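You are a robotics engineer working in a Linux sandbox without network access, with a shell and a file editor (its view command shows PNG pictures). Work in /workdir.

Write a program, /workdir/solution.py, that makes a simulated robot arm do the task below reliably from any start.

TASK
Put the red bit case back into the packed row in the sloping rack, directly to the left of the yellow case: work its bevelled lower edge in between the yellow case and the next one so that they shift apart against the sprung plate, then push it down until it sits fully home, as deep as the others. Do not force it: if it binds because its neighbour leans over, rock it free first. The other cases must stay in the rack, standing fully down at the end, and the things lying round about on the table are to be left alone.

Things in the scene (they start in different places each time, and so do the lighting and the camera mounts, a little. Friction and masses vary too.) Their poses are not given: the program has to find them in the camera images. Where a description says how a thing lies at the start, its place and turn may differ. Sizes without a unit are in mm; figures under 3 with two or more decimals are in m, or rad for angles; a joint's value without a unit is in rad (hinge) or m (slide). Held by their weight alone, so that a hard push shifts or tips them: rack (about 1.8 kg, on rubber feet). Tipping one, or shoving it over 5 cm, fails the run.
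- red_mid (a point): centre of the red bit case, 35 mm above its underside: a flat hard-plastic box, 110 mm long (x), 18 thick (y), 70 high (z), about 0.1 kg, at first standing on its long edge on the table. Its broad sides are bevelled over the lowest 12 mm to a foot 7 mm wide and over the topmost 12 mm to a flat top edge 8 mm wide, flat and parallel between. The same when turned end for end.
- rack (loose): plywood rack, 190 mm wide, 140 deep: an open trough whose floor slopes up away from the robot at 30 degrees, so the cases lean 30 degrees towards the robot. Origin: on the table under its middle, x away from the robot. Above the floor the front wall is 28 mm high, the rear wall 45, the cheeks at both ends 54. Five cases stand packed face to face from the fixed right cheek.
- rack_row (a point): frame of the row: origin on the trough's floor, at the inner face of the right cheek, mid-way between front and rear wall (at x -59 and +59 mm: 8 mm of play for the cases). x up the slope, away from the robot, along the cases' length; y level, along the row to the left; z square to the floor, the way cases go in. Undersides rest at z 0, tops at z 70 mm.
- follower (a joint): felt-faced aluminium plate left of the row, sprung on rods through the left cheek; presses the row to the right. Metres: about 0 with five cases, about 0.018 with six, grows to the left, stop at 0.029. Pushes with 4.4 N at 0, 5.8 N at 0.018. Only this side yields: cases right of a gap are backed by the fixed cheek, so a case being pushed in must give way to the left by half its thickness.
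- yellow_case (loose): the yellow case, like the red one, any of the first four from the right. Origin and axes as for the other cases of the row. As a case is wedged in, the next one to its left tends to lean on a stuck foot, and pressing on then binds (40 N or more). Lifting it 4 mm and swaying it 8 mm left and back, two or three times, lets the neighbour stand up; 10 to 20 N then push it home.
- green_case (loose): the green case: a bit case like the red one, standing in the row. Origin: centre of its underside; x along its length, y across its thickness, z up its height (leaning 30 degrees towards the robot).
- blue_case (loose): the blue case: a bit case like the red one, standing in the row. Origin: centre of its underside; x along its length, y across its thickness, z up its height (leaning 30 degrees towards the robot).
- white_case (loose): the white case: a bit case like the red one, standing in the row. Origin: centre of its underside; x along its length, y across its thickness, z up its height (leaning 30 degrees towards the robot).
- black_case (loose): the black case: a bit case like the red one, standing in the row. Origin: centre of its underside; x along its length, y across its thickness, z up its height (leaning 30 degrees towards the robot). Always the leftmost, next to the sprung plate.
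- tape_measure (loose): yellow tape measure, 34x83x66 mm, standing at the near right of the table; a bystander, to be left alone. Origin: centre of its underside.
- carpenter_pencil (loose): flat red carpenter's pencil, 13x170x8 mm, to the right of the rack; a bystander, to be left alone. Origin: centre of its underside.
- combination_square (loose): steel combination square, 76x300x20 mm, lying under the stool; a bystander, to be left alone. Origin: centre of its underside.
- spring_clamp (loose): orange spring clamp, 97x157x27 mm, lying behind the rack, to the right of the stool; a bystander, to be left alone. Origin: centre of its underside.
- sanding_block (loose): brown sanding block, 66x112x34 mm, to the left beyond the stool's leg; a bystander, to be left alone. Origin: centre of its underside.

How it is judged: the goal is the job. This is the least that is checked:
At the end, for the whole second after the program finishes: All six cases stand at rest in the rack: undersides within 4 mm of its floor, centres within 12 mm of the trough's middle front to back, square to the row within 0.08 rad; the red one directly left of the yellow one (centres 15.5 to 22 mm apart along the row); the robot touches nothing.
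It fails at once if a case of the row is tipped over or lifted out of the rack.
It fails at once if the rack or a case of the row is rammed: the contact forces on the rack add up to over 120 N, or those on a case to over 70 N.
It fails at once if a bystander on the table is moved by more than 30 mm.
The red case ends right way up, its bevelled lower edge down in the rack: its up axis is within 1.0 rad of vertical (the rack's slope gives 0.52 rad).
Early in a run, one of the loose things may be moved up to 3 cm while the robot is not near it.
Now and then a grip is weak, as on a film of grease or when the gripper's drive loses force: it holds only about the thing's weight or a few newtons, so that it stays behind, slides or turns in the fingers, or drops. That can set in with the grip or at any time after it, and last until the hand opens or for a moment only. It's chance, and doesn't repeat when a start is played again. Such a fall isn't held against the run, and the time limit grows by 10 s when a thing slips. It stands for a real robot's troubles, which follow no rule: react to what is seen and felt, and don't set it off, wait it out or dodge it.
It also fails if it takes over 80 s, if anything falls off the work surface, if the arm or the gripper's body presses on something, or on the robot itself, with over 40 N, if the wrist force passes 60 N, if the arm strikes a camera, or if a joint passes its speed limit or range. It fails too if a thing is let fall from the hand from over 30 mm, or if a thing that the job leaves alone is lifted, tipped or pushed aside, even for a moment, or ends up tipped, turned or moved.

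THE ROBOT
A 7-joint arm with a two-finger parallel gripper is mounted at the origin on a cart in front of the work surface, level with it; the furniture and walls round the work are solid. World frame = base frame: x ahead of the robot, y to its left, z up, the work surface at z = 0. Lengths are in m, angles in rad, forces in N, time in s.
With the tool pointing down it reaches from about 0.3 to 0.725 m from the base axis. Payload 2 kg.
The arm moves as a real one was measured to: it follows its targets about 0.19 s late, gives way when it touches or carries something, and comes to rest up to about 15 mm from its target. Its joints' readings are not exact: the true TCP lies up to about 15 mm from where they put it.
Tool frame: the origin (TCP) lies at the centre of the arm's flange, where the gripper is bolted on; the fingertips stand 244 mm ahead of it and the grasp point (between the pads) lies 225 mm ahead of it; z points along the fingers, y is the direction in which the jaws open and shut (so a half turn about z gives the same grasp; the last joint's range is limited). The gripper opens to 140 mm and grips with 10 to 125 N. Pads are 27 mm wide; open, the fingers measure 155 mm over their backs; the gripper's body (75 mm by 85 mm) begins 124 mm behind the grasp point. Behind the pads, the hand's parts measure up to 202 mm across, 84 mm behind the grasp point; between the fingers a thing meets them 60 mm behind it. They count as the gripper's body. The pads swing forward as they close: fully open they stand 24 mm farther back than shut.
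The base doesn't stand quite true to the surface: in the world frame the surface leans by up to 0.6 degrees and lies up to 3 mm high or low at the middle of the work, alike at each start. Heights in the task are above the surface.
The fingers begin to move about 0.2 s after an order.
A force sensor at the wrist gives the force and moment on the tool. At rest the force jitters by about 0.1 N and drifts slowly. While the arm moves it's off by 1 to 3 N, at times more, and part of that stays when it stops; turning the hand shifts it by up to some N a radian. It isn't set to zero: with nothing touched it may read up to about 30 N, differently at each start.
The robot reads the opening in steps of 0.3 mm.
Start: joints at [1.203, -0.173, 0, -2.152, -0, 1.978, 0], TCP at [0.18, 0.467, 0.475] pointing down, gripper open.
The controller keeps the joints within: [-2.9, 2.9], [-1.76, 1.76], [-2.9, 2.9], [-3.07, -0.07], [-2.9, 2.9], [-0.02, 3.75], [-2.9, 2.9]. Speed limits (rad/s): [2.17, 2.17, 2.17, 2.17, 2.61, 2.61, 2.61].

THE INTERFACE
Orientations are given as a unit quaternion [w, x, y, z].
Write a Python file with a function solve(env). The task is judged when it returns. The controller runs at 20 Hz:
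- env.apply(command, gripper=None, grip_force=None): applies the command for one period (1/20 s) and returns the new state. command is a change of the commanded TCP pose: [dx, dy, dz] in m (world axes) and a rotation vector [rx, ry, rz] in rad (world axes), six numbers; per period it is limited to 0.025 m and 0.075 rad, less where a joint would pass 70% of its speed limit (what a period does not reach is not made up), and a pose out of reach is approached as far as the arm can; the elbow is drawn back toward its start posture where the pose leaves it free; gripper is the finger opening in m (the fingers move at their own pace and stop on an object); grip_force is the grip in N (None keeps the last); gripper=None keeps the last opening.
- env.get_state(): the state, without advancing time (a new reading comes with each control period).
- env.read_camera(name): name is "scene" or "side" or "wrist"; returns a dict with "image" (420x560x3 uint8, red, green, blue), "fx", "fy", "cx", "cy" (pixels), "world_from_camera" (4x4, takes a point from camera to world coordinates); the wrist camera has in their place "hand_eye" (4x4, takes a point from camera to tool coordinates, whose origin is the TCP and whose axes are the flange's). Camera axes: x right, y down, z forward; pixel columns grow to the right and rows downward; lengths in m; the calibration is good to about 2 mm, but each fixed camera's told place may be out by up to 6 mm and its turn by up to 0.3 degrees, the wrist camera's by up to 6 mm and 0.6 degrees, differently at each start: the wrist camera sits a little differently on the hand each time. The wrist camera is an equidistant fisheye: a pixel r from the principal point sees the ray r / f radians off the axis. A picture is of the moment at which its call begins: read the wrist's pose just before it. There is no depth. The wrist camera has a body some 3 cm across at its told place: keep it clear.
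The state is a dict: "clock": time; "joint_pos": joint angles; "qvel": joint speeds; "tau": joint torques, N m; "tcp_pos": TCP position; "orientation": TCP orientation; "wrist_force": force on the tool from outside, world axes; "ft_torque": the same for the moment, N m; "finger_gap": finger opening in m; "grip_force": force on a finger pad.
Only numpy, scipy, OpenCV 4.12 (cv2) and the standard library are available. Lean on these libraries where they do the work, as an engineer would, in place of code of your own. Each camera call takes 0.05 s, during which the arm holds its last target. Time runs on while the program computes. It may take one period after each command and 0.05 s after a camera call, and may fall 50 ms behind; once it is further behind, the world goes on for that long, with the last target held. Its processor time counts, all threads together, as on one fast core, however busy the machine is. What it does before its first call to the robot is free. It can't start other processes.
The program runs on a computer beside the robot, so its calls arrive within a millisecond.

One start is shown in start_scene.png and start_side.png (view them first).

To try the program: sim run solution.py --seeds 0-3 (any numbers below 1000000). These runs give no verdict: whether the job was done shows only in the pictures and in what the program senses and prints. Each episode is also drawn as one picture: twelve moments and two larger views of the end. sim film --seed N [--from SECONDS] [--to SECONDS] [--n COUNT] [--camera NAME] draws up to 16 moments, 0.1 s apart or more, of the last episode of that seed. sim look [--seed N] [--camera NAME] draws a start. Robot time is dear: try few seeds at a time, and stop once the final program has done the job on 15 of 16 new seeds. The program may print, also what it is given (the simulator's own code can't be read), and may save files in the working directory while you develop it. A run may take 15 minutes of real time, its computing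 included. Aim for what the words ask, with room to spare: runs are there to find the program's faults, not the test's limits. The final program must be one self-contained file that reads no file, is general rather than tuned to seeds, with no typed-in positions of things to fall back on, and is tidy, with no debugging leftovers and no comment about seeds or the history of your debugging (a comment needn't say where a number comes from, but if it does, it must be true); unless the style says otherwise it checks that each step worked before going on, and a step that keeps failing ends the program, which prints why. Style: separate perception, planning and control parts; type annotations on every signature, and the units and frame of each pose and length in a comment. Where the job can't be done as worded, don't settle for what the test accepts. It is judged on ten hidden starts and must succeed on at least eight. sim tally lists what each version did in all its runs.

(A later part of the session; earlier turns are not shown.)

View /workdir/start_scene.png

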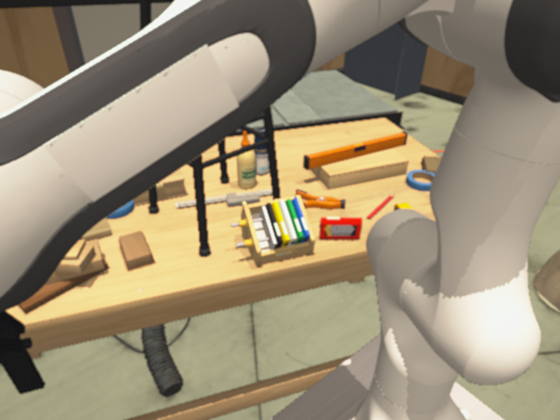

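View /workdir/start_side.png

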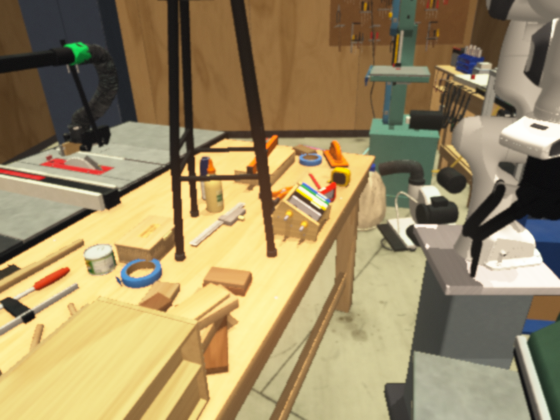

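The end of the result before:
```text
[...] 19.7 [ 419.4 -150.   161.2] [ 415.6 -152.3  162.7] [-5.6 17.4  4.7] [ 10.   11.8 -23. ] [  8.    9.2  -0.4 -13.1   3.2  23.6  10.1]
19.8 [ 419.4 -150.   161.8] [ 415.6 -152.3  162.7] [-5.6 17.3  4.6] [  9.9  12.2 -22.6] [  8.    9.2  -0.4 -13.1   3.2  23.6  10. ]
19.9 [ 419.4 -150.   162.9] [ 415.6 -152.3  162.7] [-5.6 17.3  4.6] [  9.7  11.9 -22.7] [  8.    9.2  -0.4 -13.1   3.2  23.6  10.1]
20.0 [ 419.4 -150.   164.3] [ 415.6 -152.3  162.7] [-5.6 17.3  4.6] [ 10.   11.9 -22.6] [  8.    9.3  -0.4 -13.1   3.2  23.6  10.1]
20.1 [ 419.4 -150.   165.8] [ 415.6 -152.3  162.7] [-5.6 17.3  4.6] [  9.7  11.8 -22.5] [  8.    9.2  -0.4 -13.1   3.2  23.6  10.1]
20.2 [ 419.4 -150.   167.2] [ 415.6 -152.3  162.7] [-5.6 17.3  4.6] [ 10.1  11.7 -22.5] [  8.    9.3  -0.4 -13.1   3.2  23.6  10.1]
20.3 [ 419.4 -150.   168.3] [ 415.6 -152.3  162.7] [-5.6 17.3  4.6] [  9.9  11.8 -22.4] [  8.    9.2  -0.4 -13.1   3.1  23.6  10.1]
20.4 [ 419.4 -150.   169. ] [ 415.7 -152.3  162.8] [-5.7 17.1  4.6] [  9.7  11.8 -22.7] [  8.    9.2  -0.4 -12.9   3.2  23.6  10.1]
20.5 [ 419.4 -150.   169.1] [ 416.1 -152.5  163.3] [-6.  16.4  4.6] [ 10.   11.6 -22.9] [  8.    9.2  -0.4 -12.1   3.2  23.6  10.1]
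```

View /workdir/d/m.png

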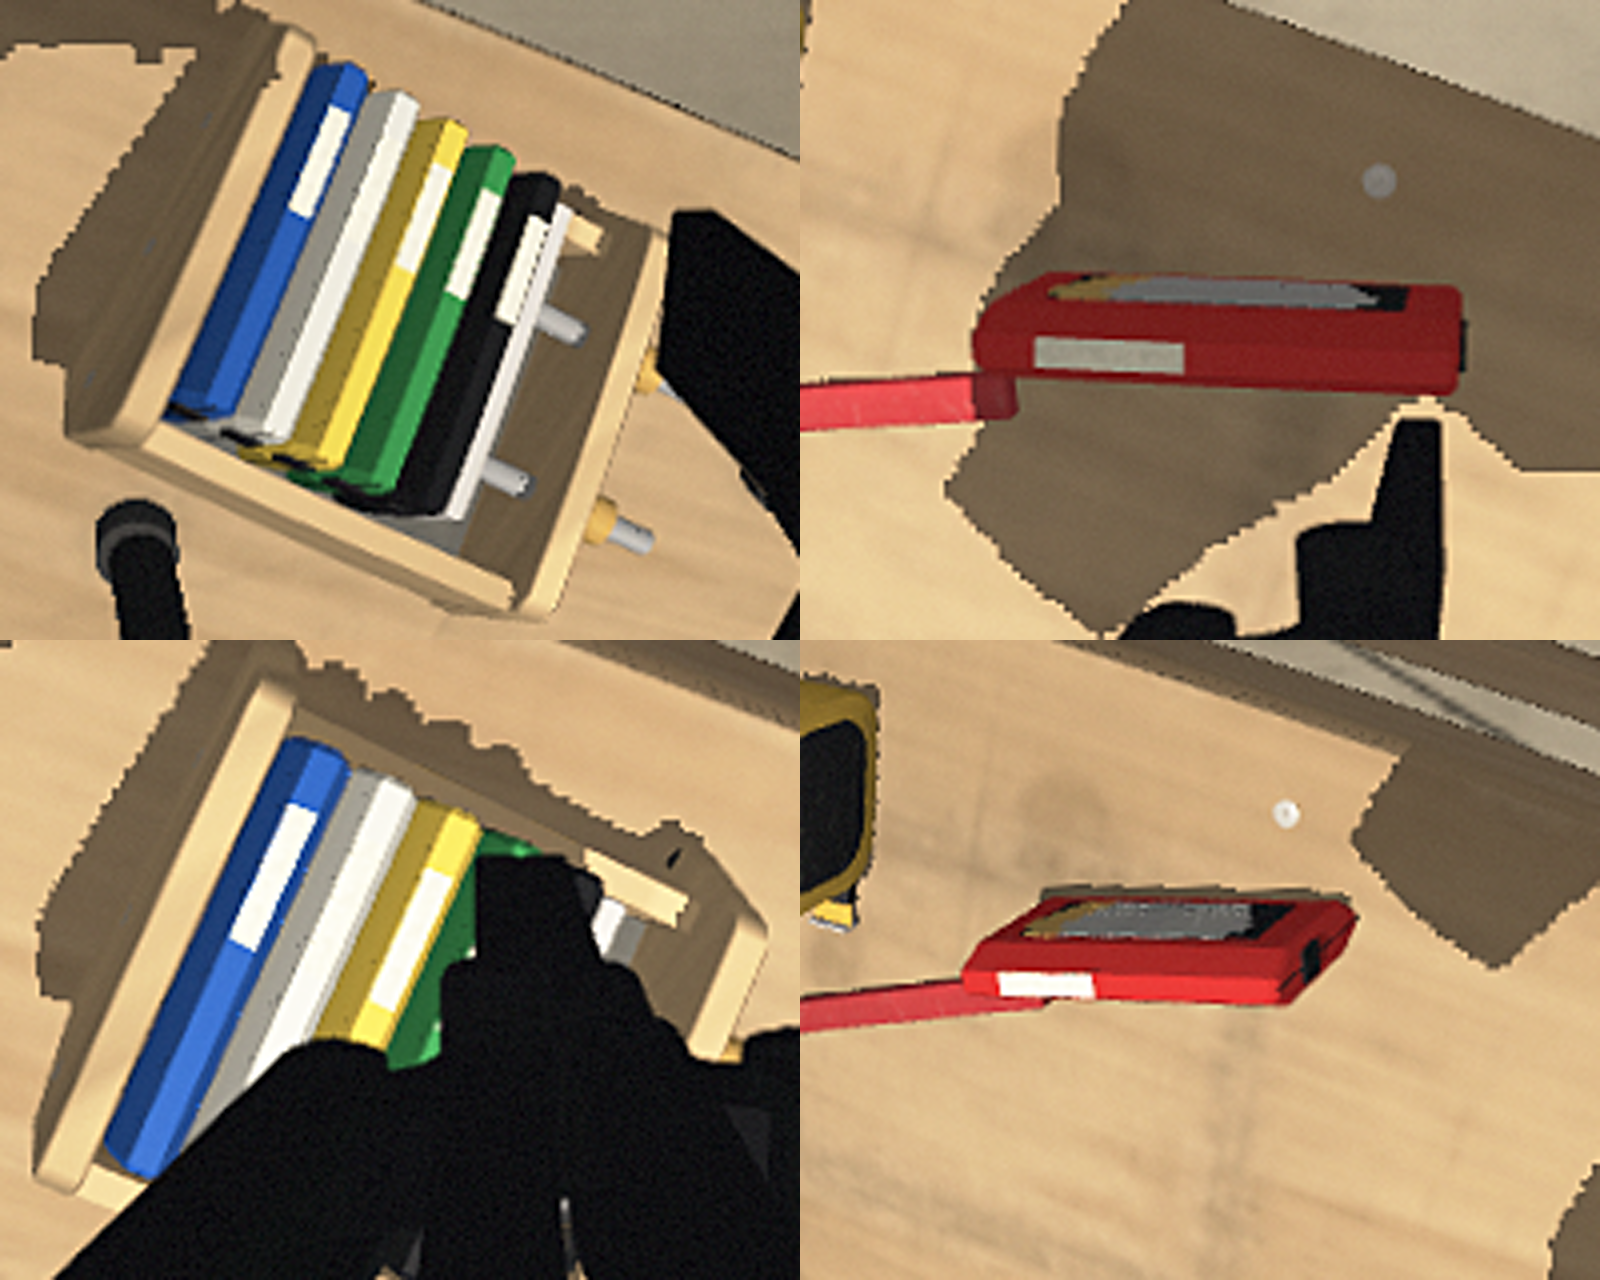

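```bash
cd /workdir; cat > d/kin.py <<'E'
import numpy as np
from scipy.spatial.transform import Rotation as R
A=[0,0,0,.0825,-.0825,0,.088];D=[.333,0,.316,0,.384,0,.107];AL=np.array([0,-1,1,1,-1,1,1])*np.pi/2
def fk(q):
    T=np.eye(4);Z=[];O=[]
    for a,d,al,t in zip(A,D,AL,q):
        ca,sa,c,s=np.cos(al),np.sin(al),np.cos(t),np.sin(t)
        T=T@np.array([[c,-s,0,a],[s*ca,c*ca,-sa,-d*sa],[s*sa,c*sa,ca,d*ca],[0,0,0,1]]);Z.append(T[:3,2]);O.append(T[:3,3])
    Z=np.array(Z);O=np.array(O)
    return T,np.vstack([np.cross(Z,T[:3,3]-O).T,Z.T])
def rot(s): q=s['orientation']; return R.from_quat([q[1],q[2],q[3],q[0]])
E
cd d; python3 -c "
from kin import *
import pickle
np.set_printoptions(precision=2,suppress=True,linewidth=200)
l,p=pickle.load(open('p1.pkl','rb'))
for i in (0,100,300):
  s=l[i][2];T,J=fk(s['joint_pos']);print((T[:3,3]-s['tcp_pos'])*1e3,(R.from_matrix(T[:3,:3]).inv()*rot(s)).as_rotvec()*1e3)
for i,(pp,q,s) in enumerate(l):
  if (i%3==0 and 205<i<420) or (i%6==0 and i<205):
    T,J=fk(s['joint_pos']);e=np.r_[pp-s['tcp_pos'],(R.from_quat(q)*rot(s).inv()).as_rotvec()]
    print(round(s['clock'],2),np.linalg.pinv(J)@e*1e3,s['tau'],s['qvel']*100,s['joint_pos'][[0,2]])
"
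```

```text
[ 0.    0.   -0.03] [ 0.  0. -0.]
[-0.   -0.   -0.03] [ 0.  0. -0.]
[ 0.01 -0.   -0.03] [ 0.  0. -0.]
0.2 [-0.69 -1.57 -0.63 -1.53 -0.12 -0.05  0.56] [ -0.1  -25.12  -0.32  23.69   0.69   2.44  -0.08] [ 0.03  0.22 -0.08  0.27  0.05 -0.04 -0.06] [ 1.2 -0. ]
0.5 [-23.62 -65.39 -20.19 -63.04  -5.98  -1.92  23.93] [ -1.87 -27.25  -1.9   22.56   0.41   2.01   0.34] [-8.16 -4.49 -8.09 -5.65 -0.03  0.05  0.1 ] [ 1.2  -0.01]
0.8 [ -46.57 -124.16  -31.7  -109.19  -25.64  -14.02   50.56] [ -1.31 -25.48  -1.02  22.87  -0.2    1.48   0.39] [-25.83 -33.69 -19.61 -29.58  -4.79  -3.02   8.64] [ 1.14 -0.05]
1.1 [ -65.45 -115.18  -36.12  -90.9   -38.71  -22.26   54.54] [ -0.84 -20.33   0.15  22.9   -0.15   1.52   0.34] [-39.29 -38.71 -24.14 -27.29 -13.55  -9.65   9.17] [ 1.05 -0.12]
1.4 [-68.79 -68.24 -34.58 -43.2  -40.32 -25.81  45.53] [ -0.36 -16.52   1.71  22.97  -0.08   1.55   0.34] [-45.27 -21.92 -22.79 -11.51 -13.56  -7.55   3.58] [ 0.92 -0.19]
1.7 [-48.7  -23.48 -21.34  -6.2  -29.89 -24.57  35.54] [  0.24 -15.16   2.99  23.25  -0.04   1.57   0.32] [-38.88  -3.47 -13.83   0.19  -6.56  -0.3   -0.1 ] [ 0.79 -0.25]
2.0 [-14.38  -7.6    4.12   7.59 -16.07 -24.76  22.15] [  0.68 -14.91   4.01  24.41   0.15   1.83   0.15] [-19.71  -0.02   0.16   0.13   0.08  -0.18   0.04] [ 0.69 -0.27]
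2.3 [-35.67 -43.62 -21.37 -13.04 -34.59 -37.35 -12.64] [ -1.98 -16.29   2.18  24.14  -0.19   1.56  -0.3 ] [-19.98  -1.16  -0.22   0.1   -2.09  -3.27  -0.19] [ 0.65 -0.26]
2.6 [-60.33 -66.27 -57.5  -26.88 -47.56 -35.61 -51.03] [ -1.8  -15.38   1.33  23.33  -0.16   1.53  -0.36] [-42.76 -11.05 -18.56  -0.07 -12.6   -8.77 -27.98] [ 0.55 -0.28]
2.9 [-60.62 -18.17 -71.1   20.26 -46.1  -37.86 -63.76] [ -0.89 -13.16   3.53  24.58  -0.11   1.63  -0.34] [-49.13  -2.63 -28.65   4.03 -12.86   0.21 -38.87] [ 0.41 -0.36]
3.2 [-36.9   65.29 -76.32  83.63 -26.51 -33.11 -66.88] [ -0.35 -10.6    5.02  24.2   -0.06   1.83  -0.35] [-42.76  18.14 -27.93  26.37  -0.85   0.28 -40.9 ] [ 0.27 -0.45]
3.5 [ -8.51  92.88 -63.    95.64  14.69 -22.64 -56.56] [ -0.06 -13.4    5.48  24.01   1.75   2.18  -0.3 ] [-32.27  38.79 -15.98  36.27   0.44   0.18 -31.67] [ 0.16 -0.51]
3.8 [  3.8   42.55 -20.35  45.97  24.86 -20.77 -26.16] [  0.07 -17.42   5.77  23.94   1.63   2.09  -0.36] [-19.96  27.14  -0.09  21.89  11.77   0.04 -17.64] [ 0.07 -0.53]
4.1 [  3.36   9.43  -6.21  18.47  16.86 -19.33 -15.23] [ -0.89 -19.16   4.05  24.51   1.61   2.11  -0.37] [-18.33   4.59  18.6    1.29   5.73   0.06  -2.74] [ 0.02 -0.5 ]
4.4 [  2.01   9.71  -7.92  17.28  17.08 -17.48 -17.47] [ -0.79 -19.54   3.63  24.43   1.62   2.09  -0.36] [-18.05   1.68  15.36   0.18   4.73  -0.01  -4.18] [-0.04 -0.45]
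4.85 [ -1.32  17.71 -15.33   2.88  17.67   6.88 -26.62] [ -1.22 -19.82   2.9   23.85   1.6    2.37  -0.35] [-10.35   2.49   7.58   0.07   2.78  -0.07  -4.15] [-0.09 -0.4 ]
5.15 [ -9.64  33.   -30.64 -41.69  19.17  77.89 -45.95] [ -1.21 -20.05   2.23  21.78   1.53   3.05  -0.33] [-19.65  16.59   2.03 -10.93   5.68  26.42 -17.68] [-0.14 -0.38]
5.45 [-10.64  43.12 -28.62 -35.08  27.34  82.1  -52.51] [ -0.82 -23.23   2.06  22.69   1.55   3.12  -0.33] [-20.96  25.28   0.04 -15.82   8.33  38.09 -22.58] [-0.2  -0.38]
5.75 [ -6.79  30.95 -15.06 -15.07  29.63  53.14 -41.27] [ -0.57 -26.17   1.65  22.7    1.49   3.15  -0.38] [-18.4   22.23   4.82  -5.57   8.43  24.75 -17.03] [-0.26 -0.37]
6.05 [ -0.87  -3.39  -3.02  -9.39  20.9   20.5  -20.33] [ -0.53 -27.84   1.14  22.77   1.49   3.11  -0.35] [-12.48   3.17  12.     0.07   1.88   1.78  -2.07] [-0.31 -0.35]
6.35 [ -1.91  -3.83  -3.98  -9.43  20.18  19.66 -20.93] [ -0.89 -27.65   0.7   22.56   1.48   3.06  -0.37] [-10.87  -0.11  10.97  -0.05   0.61  -0.13  -0.24] [-0.34 -0.31]
6.7 [ -1.47  -5.26  -3.47 -11.22  20.27  20.24 -20.1 ] [ -0.75 -27.82   0.66  22.46   1.51   3.05  -0.32] [-8.78  0.02  8.71 -0.04  0.77  0.06 -0.28] [-0.38 -0.27]
7.0 [  7.45 -82.85   7.54 -81.61  18.7   39.35   4.41] [ -0.29 -30.64   1.25  21.67   1.51   3.11  -0.11] [-6.23 -7.11 12.21 -7.51  4.34  5.26  0.14] [-0.4  -0.25]
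7.3 [  12.46 -157.55   18.93 -143.41   18.2    52.56   41.05] [ -0.39 -28.45   1.45  22.05   1.48   3.17   0.36] [  0.15 -44.89  17.43 -36.19   7.59   8.    10.68] [-0.41 -0.2 ]
7.6 [  13.35 -166.12   24.86 -142.05   27.52   49.52   46.95] [  0.27 -22.17   1.28  22.39   1.58   3.27   0.35] [  0.   -59.62  21.87 -42.61  11.96   5.35  16.42] [-0.41 -0.14]
7.9 [  15.11 -130.47   21.49 -103.09   33.69   36.89   39.4 ] [  0.62 -16.06   0.69  22.88   1.53   3.42   0.32] [  5.23 -52.16  16.29 -32.81  11.64   1.11  15.77] [-0.4  -0.08]
8.2 [  6.48 -53.77   5.25 -48.28  22.34  29.19  18.95] [  0.22 -11.6   -0.15  23.17   1.58   3.54   0.35] [  3.5  -26.25   5.67 -15.87   4.32   0.19   7.12] [-0.39 -0.05]
8.5 [  4.46 -22.22   1.61 -25.24  18.02  24.42  13.81] [  0.45 -11.66   0.13  23.3    1.62   3.55   0.38] [ 0.01  0.19  0.15 -1.39  0.29  1.56  0.04] [-0.39 -0.04]
8.8 [  4.43 -22.22   1.65 -23.77  17.73  22.86  13.75] [  0.48 -11.68   0.09  23.3    1.59   3.53   0.37] [ 0.14  0.05 -0.07 -0.12  0.07  0.22 -0.05] [-0.39 -0.04]
9.25 [  5.25 -15.66   2.05 -29.5   18.59  34.55  13.28] [  0.5  -11.27   0.17  22.98   1.58   3.55   0.36] [ 0.13  0.05 -0.04 -1.62  0.36  2.64  0.26] [-0.39 -0.04]
9.55 [  8.83  10.01   3.16 -32.61  20.59  55.65  11.21] [ 0.86 -9.78  0.44 22.89  1.57  3.58  0.24] [  0.62   2.04   0.06 -10.7    1.27  15.63  -0.06] [-0.39 -0.04]
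9.85 [ 10.21  18.82   2.34 -22.93  20.49  51.63   9.04] [  0.79 -10.84   0.46  23.11   1.55   3.59   0.2 ] [ 2.05 10.79  0.13 -7.95  1.52 18.46 -0.22] [-0.38 -0.04]
10.15 [  8.74   0.46   1.06 -13.18  18.35  27.24   8.27] [  0.71 -12.11   0.38  23.17   1.55   3.62   0.17] [ 0.82  5.67  0.25 -1.15  0.25  5.29  0.12] [-0.38 -0.04]
10.45 [  8.43  -4.09   0.95 -12.87  18.01  23.72   8.22] [  0.79 -11.89   0.42  22.99   1.5    3.56   0.19] [ 0.01 -0.1  -0.12 -0.24 -0.08 -0.03  0.09] [-0.38 -0.04]
10.75 [  8.43  -4.08   0.96 -12.88  18.    23.66   8.23] [  0.76 -11.85   0.4   22.98   1.48   3.56   0.22] [ 0.06  0.   -0.07 -0.06 -0.09 -0.02  0.11] [-0.38 -0.04]
10.95 [  8.68  -4.58   1.51 -13.27  18.15  23.6    8.92] [  0.77 -11.84   0.41  22.98   1.5    3.59   0.2 ] [ 0.16  0.04  0.06 -0.15  0.12  0.12 -0.07] [-0.38 -0.04]
11.1 [  9.53  -6.77   3.86 -15.    18.67  23.38  12.01] [  0.85 -11.91   0.51  22.91   1.49   3.55   0.25] [ 0.44 -0.37  0.15  0.06  0.14  0.04 -0.05] [-0.38 -0.04]
11.25 [  9.81  -9.82   6.44 -17.42  18.99  23.08  16.2 ] [  0.86 -12.01   0.56  22.79   1.51   3.51   0.33] [0.88 0.33 1.38 0.1  0.84 0.01 0.11] [-0.37 -0.04]
11.4 [  9.23 -12.81   7.68 -19.73  19.09  22.79  19.27] [  0.8  -12.16   0.49  22.7    1.52   3.51   0.35] [ 1.38 -0.14  2.17 -0.12  0.59 -0.01  1.81] [-0.37 -0.04]
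11.55 [  8.44 -14.86   6.78 -20.87  18.88  22.64  18.76] [  0.72 -12.34   0.34  22.68   1.5    3.5    0.33] [ 1.24  0.13  1.97 -0.41  0.1  -0.09  2.82] [-0.37 -0.04]
11.7 [  7.29 -15.28   4.5  -20.54  18.38  22.68  16.22] [  0.7  -12.42   0.25  22.75   1.52   3.51   0.38] [ 0.94  0.18  1.09 -0.23  0.21 -0.07  1.72] [-0.37 -0.03]
11.85 [  6.72 -15.27   3.48 -20.22  17.98  22.74  14.96] [  0.73 -12.43   0.28  22.75   1.5    3.51   0.36] [ 0.26 -0.05  0.1  -0.09  0.02  0.11  0.36] [-0.37 -0.03]
12.0 [  6.59 -15.02   3.12 -20.01  17.83  22.77  14.38] [  0.77 -12.41   0.23  22.73   1.48   3.55   0.37] [-0.05  0.09 -0.09  0.11 -0.04 -0.05  0.2 ] [-0.37 -0.03]
12.15 [  4.82 -11.78  -0.7  -17.46  16.77  23.11   9.67] [  0.6  -12.36  -0.    22.81   1.44   3.58   0.32] [ 0.05  0.02  0.02 -0.   -0.07 -0.08  0.  ] [-0.37 -0.03]
12.3 [  1.76  -6.17  -7.29 -13.06  14.95  23.27   1.62] [  0.01 -12.13  -0.87  22.96   1.37   3.6    0.26] [-0.    0.23 -0.16 -0.11 -0.18  0.61 -0.05] [-0.37 -0.03]
12.45 [ -0.87   0.05 -13.26  -8.16  12.43  22.42  -6.9 ] [ -0.31 -11.85  -1.1   23.21   1.2    3.56   0.1 ] [-0.12  0.01 -3.23 -0.05 -0.02  1.11 -0.01] [-0.37 -0.04]
12.6 [ -1.03   5.16 -14.48  -4.06   9.03  21.4  -12.76] [ -0.43 -11.6   -0.79  23.4    0.95   3.61  -0.17] [-0.14  0.11 -5.48  0.07  0.05  0.76 -0.17] [-0.37 -0.04]
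12.75 [  0.51   6.79 -12.13  -2.28   6.58  19.99 -14.36] [ -0.44 -11.55  -0.48  23.55   0.9    3.56  -0.25] [-0.08  0.81 -3.9   0.08  0.21  1.19 -0.04] [-0.37 -0.05]
12.9 [  1.78   5.56  -9.78  -2.23   5.7   18.72 -13.68] [ -0.45 -11.7   -0.45  23.67   0.93   3.56  -0.29] [ 0.04  0.74 -0.7  -0.24  0.38  0.62  0.09] [-0.37 -0.05]
13.05 [  1.87   4.84  -9.62  -2.23   5.64  18.3  -13.64] [ -0.57 -11.72  -0.49  23.66   0.97   3.58  -0.3 ] [-0.22  0.28 -0.23  0.03  0.    0.12 -0.04] [-0.37 -0.05]
13.2 [  2.4    3.66  -8.4   -3.08   5.95  18.18 -12.16] [ -0.53 -11.73  -0.42  23.68   1.     3.55  -0.27] [-0.03  0.17  0.06  0.11 -0.18 -0.06  0.06] [-0.37 -0.05]
13.35 [ 3.71  1.07 -5.44 -5.16  6.69 17.94 -8.55] [ -0.3  -11.8   -0.1   23.56   0.99   3.54  -0.25] [ 0.   -0.28 -0.15  0.21 -0.04 -0.12  0.11] [-0.37 -0.05]
13.5 [ 5.32 -2.14 -1.78 -7.73  7.61 17.66 -4.08] [  0.04 -11.92   0.37  23.41   1.04   3.5   -0.19] [-0.05  0.14  0.16  0.17 -0.06 -0.11  0.01] [-0.37 -0.05]
13.65 [  6.67  -5.04   1.33 -10.05   8.52  17.4   -0.09] [  0.31 -12.02   0.77  23.29   1.14   3.42  -0.13] [-0.08  0.1   0.71 -0.1  -0.05 -0.16 -0.17] [-0.37 -0.05]
13.8 [  6.65  -6.67   1.56 -11.35   9.67  17.21   1.75] [  0.34 -12.1    0.56  23.18   1.23   3.42  -0.04] [-0.05 -0.03  2.19 -0.11 -0.2  -0.13 -0.21] [-0.37 -0.05]
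13.95 [  5.8   -6.74  -0.11 -11.42  10.43  17.16   1.41] [  0.31 -12.11   0.44  23.13   1.27   3.4   -0.02] [-0.16  0.02  1.41  0.07  0.01 -0.18 -0.21] [-0.37 -0.05]
14.1 [  5.55  -6.73  -0.59 -11.41  10.62  17.15   1.28] [  0.29 -12.13   0.49  23.1    1.22   3.42  -0.  ] [-0.09  0.1  -0.22  0.   -0.15  0.14  0.25] [-0.37 -0.05]
14.25 [  5.73  -5.59  -0.39 -10.59  10.75  17.48   1.52] [  0.31 -12.13   0.5   23.14   1.18   3.45  -0.01] [-0.08 -0.01 -0.14 -0.12  0.14  0.04  0.01] [-0.37 -0.05]
14.4 [ 6.55 -0.6   0.45 -6.96 11.34 18.94  2.53] [  0.37 -11.97   0.53  23.27   1.23   3.42  -0.04] [ 0.21  0.08  0.19 -0.1  -0.02 -0.08 -0.03] [-0.37 -0.05]
14.55 [ 7.5   6.51  1.25 -1.81 12.33 21.02  3.87] [  0.45 -11.74   0.53  23.57   1.27   3.56   0.03] [-0.19  0.14  0.71 -0.08 -0.34  0.12  0.08] [-0.37 -0.05]
14.7 [ 8.18 13.17  1.52  3.37 13.48 21.66  5.08] [  0.52 -11.58   0.49  23.77   1.27   3.57   0.05] [ 0.08  0.95  1.11 -0.04  0.11  2.13  0.04] [-0.37 -0.04]
14.85 [ 8.46 15.68  1.25  7.06 14.42 19.18  5.79] [  0.56 -11.65   0.49  24.18   1.37   3.57   0.1 ] [ 0.01  2.32  0.95  0.02  0.06  2.7  -0.03] [-0.37 -0.04]
15.0 [ 8.26 13.4   0.6   7.88 14.85 15.8   5.77] [  0.63 -11.96   0.42  24.38   1.37   3.58   0.1 ] [-0.08  2.07  0.83  0.18  0.01  1.6  -0.05] [-0.37 -0.04]
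15.15 [ 8.11 10.99  0.33  7.23 14.97 14.54  5.67] [  0.65 -12.01   0.43  24.33   1.33   3.53   0.08] [ 0.22  1.09  0.11  0.39 -0.16  0.15  0.09] [-0.37 -0.04]
15.3 [ 8.01  9.63  0.23  6.2  14.92 14.34  5.53] [  0.68 -11.98   0.45  24.3    1.35   3.59   0.11] [-0.14  0.04  0.12  0.3   0.2   0.28 -0.09] [-0.37 -0.04]
15.45 [ 6.8   1.94 -1.09  0.47 14.08 12.15  3.93] [  0.59 -12.12   0.36  24.14   1.34   3.51   0.08] [-0.    0.21 -0.11  0.13 -0.15 -0.05 -0.04] [-0.37 -0.04]
15.6 [  4.71 -11.29  -3.38  -9.23  12.62   8.38   1.19] [  0.29 -12.59   0.05  23.7    1.28   3.33   0.04] [-0.19  0.01  0.03  0.19 -0.01  0.07 -0.04] [-0.37 -0.04]
15.75 [  2.4  -25.91  -5.91 -19.96  11.     4.22  -1.85] [ -0.03 -13.19  -0.36  23.08   1.2    3.1    0.05] [-0.05  0.19  0.    0.14  0.02  0.1   0.02] [-0.37 -0.04]
15.9 [  0.53 -37.69  -7.96 -28.58   9.7    0.84  -4.31] [ -0.4  -13.7   -0.67  22.57   1.13   2.85   0.04] [ 0.06 -0.26 -0.13 -0.28 -0.    0.2  -0.02] [-0.37 -0.04]
16.05 [ -0.06 -39.73  -8.51 -29.34   8.94  -0.66  -5.17] [ -0.55 -13.66  -0.72  22.6    1.05   2.79  -0.06] [ 0.06 -3.36 -0.56 -3.   -0.13 -0.06 -0.02] [-0.37 -0.04]
16.2 [  0.34 -34.23  -7.84 -24.61   8.46  -0.85  -4.86] [ -0.52 -13.26  -0.68  22.77   1.05   2.78  -0.07] [ 0.07 -3.41 -0.58 -2.57  0.1   0.03 -0.03] [-0.37 -0.04]
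16.35 [  0.45 -30.58  -7.73 -22.04   8.3   -0.95  -4.75] [ -0.56 -13.11  -0.67  22.72   1.08   2.78   0.01] [-0.02 -1.65 -0.12 -0.99 -0.14 -0.08 -0.04] [-0.37 -0.04]
16.5 [  0.86 -27.    -7.32 -19.57   8.56  -0.25  -4.22] [ -0.52 -13.1   -0.66  22.71   1.08   2.79  -0.04] [-0.04 -0.02 -0.05 -0.17 -0.39 -0.07  0.11] [-0.37 -0.04]
16.65 [  1.82 -21.03  -6.29 -15.25   9.24   1.52  -2.99] [ -0.41 -12.9   -0.53  22.89   1.15   2.87  -0.03] [ 0.08  0.11 -0.09 -0.04  0.06  0.05 -0.09] [-0.37 -0.04]
16.8 [  3.02 -13.65  -5.02  -9.93  10.08   3.7   -1.48] [ -0.25 -12.62  -0.33  23.2    1.16   2.97   0.03] [-0.17  0.17 -0.05 -0.15  0.01  0.13 -0.11] [-0.37 -0.04]
16.95 [ 4.09 -6.98 -3.87 -5.11 10.84  5.68 -0.1 ] [ -0.05 -12.35  -0.12  23.47   1.17   3.09   0.04] [-0.02  0.22 -0.04  0.16  0.06  0.02  0.18] [-0.37 -0.04]
17.1 [ 4.72 -3.11 -3.21 -2.32 11.28  6.82  0.69] [  0.11 -12.08   0.    23.68   1.21   3.18   0.04] [-0.05 -0.03 -0.08  0.16  0.24 -0.03 -0.07] [-0.37 -0.04]
17.25 [ 4.77 -2.81 -3.15 -2.1  11.31  6.91  0.75] [  0.09 -12.01   0.03  23.76   1.23   3.2    0.01] [-0.06  0.11 -0.13  0.05  0.15  0.11 -0.22] [-0.37 -0.04]
17.4 [ 4.77 -2.82 -3.16 -2.11 11.31  6.91  0.75] [  0.1  -12.02   0.    23.78   1.24   3.25   0.01] [-0.01 -0.1   0.07 -0.02  0.17  0.01  0.13] [-0.37 -0.04]
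17.55 [ 4.71 -3.26 -3.12 -1.51 11.22  5.87  0.87] [  0.12 -12.08   0.02  23.78   1.21   3.22   0.02] [-0.1   0.13 -0.2  -0.05 -0.09 -0.17  0.06] [-0.37 -0.04]
17.7 [ 4.47 -5.2  -2.95  1.15 10.83  1.3   1.42] [  0.08 -12.25   0.03  23.99   1.2    3.22   0.02] [-0.06 -0.08 -0.19  0.01 -0.21  0.05  0.04] [-0.37 -0.04]
17.85 [ 4.12 -7.93 -2.72  4.88 10.26 -5.19  2.19] [  0.14 -12.63   0.02  24.43   1.19   3.13   0.05] [ 0.16  0.03  0.11  0.15  0.13 -0.09 -0.2 ] [-0.37 -0.04]
18.0 [  3.77 -10.63  -2.47   7.19   9.7  -11.66   2.96] [  0.13 -12.8    0.12  24.43   1.18   2.93   0.09] [ 0.13 -0.04 -0.02  1.72  0.02 -0.   -0.28] [-0.37 -0.04]
18.15 [  3.51 -12.45  -2.27   6.6    9.31 -16.16   3.51] [  0.1  -12.84   0.06  24.35   1.14   2.66   0.04] [ 0.15  0.02  0.12  2.43  0.07 -0.02 -0.07] [-0.37 -0.04]
18.3 [  3.43 -12.78  -2.21   4.32   9.23 -17.16   3.64] [  0.12 -12.89   0.06  24.3    1.14   2.6    0.05] [ 0.03 -0.22  0.14  1.3  -0.14  0.12 -0.35] [-0.37 -0.04]
18.45 [  3.43 -12.76  -2.21   3.12   9.23 -17.14   3.64] [  0.1  -12.88   0.11  24.32   1.1    2.58   0.05] [-0.01 -0.11 -0.04  0.23  0.12  0.02  0.22] [-0.37 -0.04]
18.6 [  3.46 -12.54  -2.22   2.75   9.28 -16.61   3.58] [  0.11 -12.9    0.07  24.34   1.14   2.58   0.06] [-0.14  0.03  0.25  0.06  0.05 -0.05 -0.04] [-0.37 -0.04]
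18.75 [ 3.82 -9.66 -2.47 -1.37  9.88 -9.63  2.75] [  0.13 -12.64   0.03  24.12   1.18   2.62   0.04] [-0.08  0.03 -0.02 -0.32  0.09  0.09 -0.31] [-0.37 -0.04]
18.9 [ 4.46 -4.71 -2.9  -8.49 10.92  2.41  1.33] [  0.14 -12.01   0.04  23.26   1.2    2.79   0.06] [ 0.13  0.2  -0.21  0.05 -0.07  0.06 -0.06] [-0.37 -0.04]
19.05 [  5.16   0.71  -3.39 -16.09  12.07  15.74  -0.26] [  0.18 -11.34  -0.01  22.44   1.22   2.92   0.04] [-0.13  0.32 -0.13 -1.    0.03 -0.07 -0.02] [-0.37 -0.04]
19.2 [  5.74   3.57  -3.8  -19.13  13.05  26.59  -1.59] [  0.21 -11.35  -0.02  22.61   1.28   3.43  -0.  ] [ 0.02  2.13  0.16 -3.15 -0.02 -0.22  0.14] [-0.37 -0.04]
19.35 [  6.03   1.89  -4.02 -17.01  13.52  29.76  -2.23] [  0.18 -11.74  -0.05  22.8    1.27   3.6   -0.02] [ 0.16  2.68 -0.02 -2.92 -0.03  2.79 -0.05] [-0.37 -0.04]
19.5 [  6.15  -1.53  -4.11 -13.95  13.55  25.77  -2.29] [  0.18 -11.99  -0.02  22.84   1.29   3.61  -0.01] [ 0.06  1.57 -0.19 -1.09 -0.05  1.73 -0.04] [-0.37 -0.04]
19.65 [  6.16  -2.81  -4.12 -13.66  13.57  24.91  -2.31] [  0.25 -11.86  -0.07  22.7    1.28   3.58  -0.03] [ 0.12  0.2  -0.17 -0.23 -0.01  0.14 -0.07] [-0.37 -0.04]
19.8 [  6.04  -3.78  -4.04 -12.39  13.37  22.56  -2.03] [  0.17 -11.92  -0.09  22.77   1.28   3.51   0.02] [-0.02 -0.12  0.04  0.03  0.2   0.16  0.06] [-0.37 -0.04]
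19.95 [ 5.75 -6.16 -3.84 -9.3  12.89 17.12 -1.39] [  0.22 -12.19  -0.03  23.1    1.3    3.55   0.  ] [-0.09 -0.19  0.17  0.05 -0.05 -0.07  0.08] [-0.37 -0.04]
20.1 [ 5.37 -9.1  -3.59 -5.49 12.28 10.38 -0.58] [  0.2  -12.62  -0.01  23.58   1.26   3.45  -0.01] [ 0.13 -0.05  0.05 -0.03 -0.07  0.18  0.07] [-0.37 -0.04]
20.25 [  5.05 -11.76  -3.37  -2.03  11.75   4.28   0.15] [  0.16 -13.03  -0.01  24.09   1.22   3.39   0.03] [ 0.07 -0.18 -0.1  -0.16 -0.1   0.04  0.12] [-0.37 -0.04]
20.4 [  4.85 -13.3   -3.24  -0.26  11.44   0.76   0.58] [  0.14 -13.26   0.04  24.33   1.22   3.29   0.04] [-0.08  0.03 -0.07  0.43 -0.03 -0.15 -0.08] [-0.37 -0.04]
20.55 [  4.84 -13.39  -3.21  -1.39  11.42   0.5    0.62] [  0.16 -13.19   0.06  24.21   1.2    3.23   0.05] [ 0.02 -0.09  0.    0.94 -0.06 -0.17 -0.13] [-0.37 -0.04]
20.7 [  4.82 -13.37  -3.21  -2.18  11.42   0.51   0.62] [  0.15 -13.23  -0.02  24.24   1.21   3.21   0.03] [-0.28 -0.01 -0.06  0.11 -0.11  0.1   0.09] [-0.37 -0.04]
20.85 [  4.82 -13.37  -3.21  -2.23  11.42   0.52   0.62] [  0.16 -13.26   0.04  24.23   1.23   3.2    0.01] [ 0.04  0.03 -0.22  0.02 -0.06 -0.14 -0.13] [-0.37 -0.04]
21.0 [  4.82 -13.37  -3.21  -2.23  11.42   0.52   0.61] [  0.2  -13.24  -0.05  24.23   1.2    3.2   -0.02] [-0.03  0.04  0.02 -0.24 -0.1  -0.08  0.22] [-0.37 -0.04]
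21.15 [  4.82 -13.36  -3.21  -2.24  11.42   0.51   0.61] [  0.15 -13.3    0.02  24.26   1.2    3.22   0.01] [ 0.1  -0.01  0.03 -0.15  0.03 -0.12  0.04] [-0.37 -0.04]
21.3 [  4.82 -13.36  -3.21  -2.24  11.41   0.51   0.61] [  0.21 -13.27  -0.01  24.23   1.2    3.22  -0.03] [ 0.02  0.23  0.07  0.07 -0.16 -0.01 -0.14] [-0.37 -0.04]
21.45 [  4.83 -13.36  -3.21  -2.24  11.42   0.52   0.61] [  0.17 -13.22   0.01  24.21   1.17   3.21   0.01] [ 0.14  0.33 -0.11  0.02  0.06 -0.21 -0.05] [-0.37 -0.04]
```

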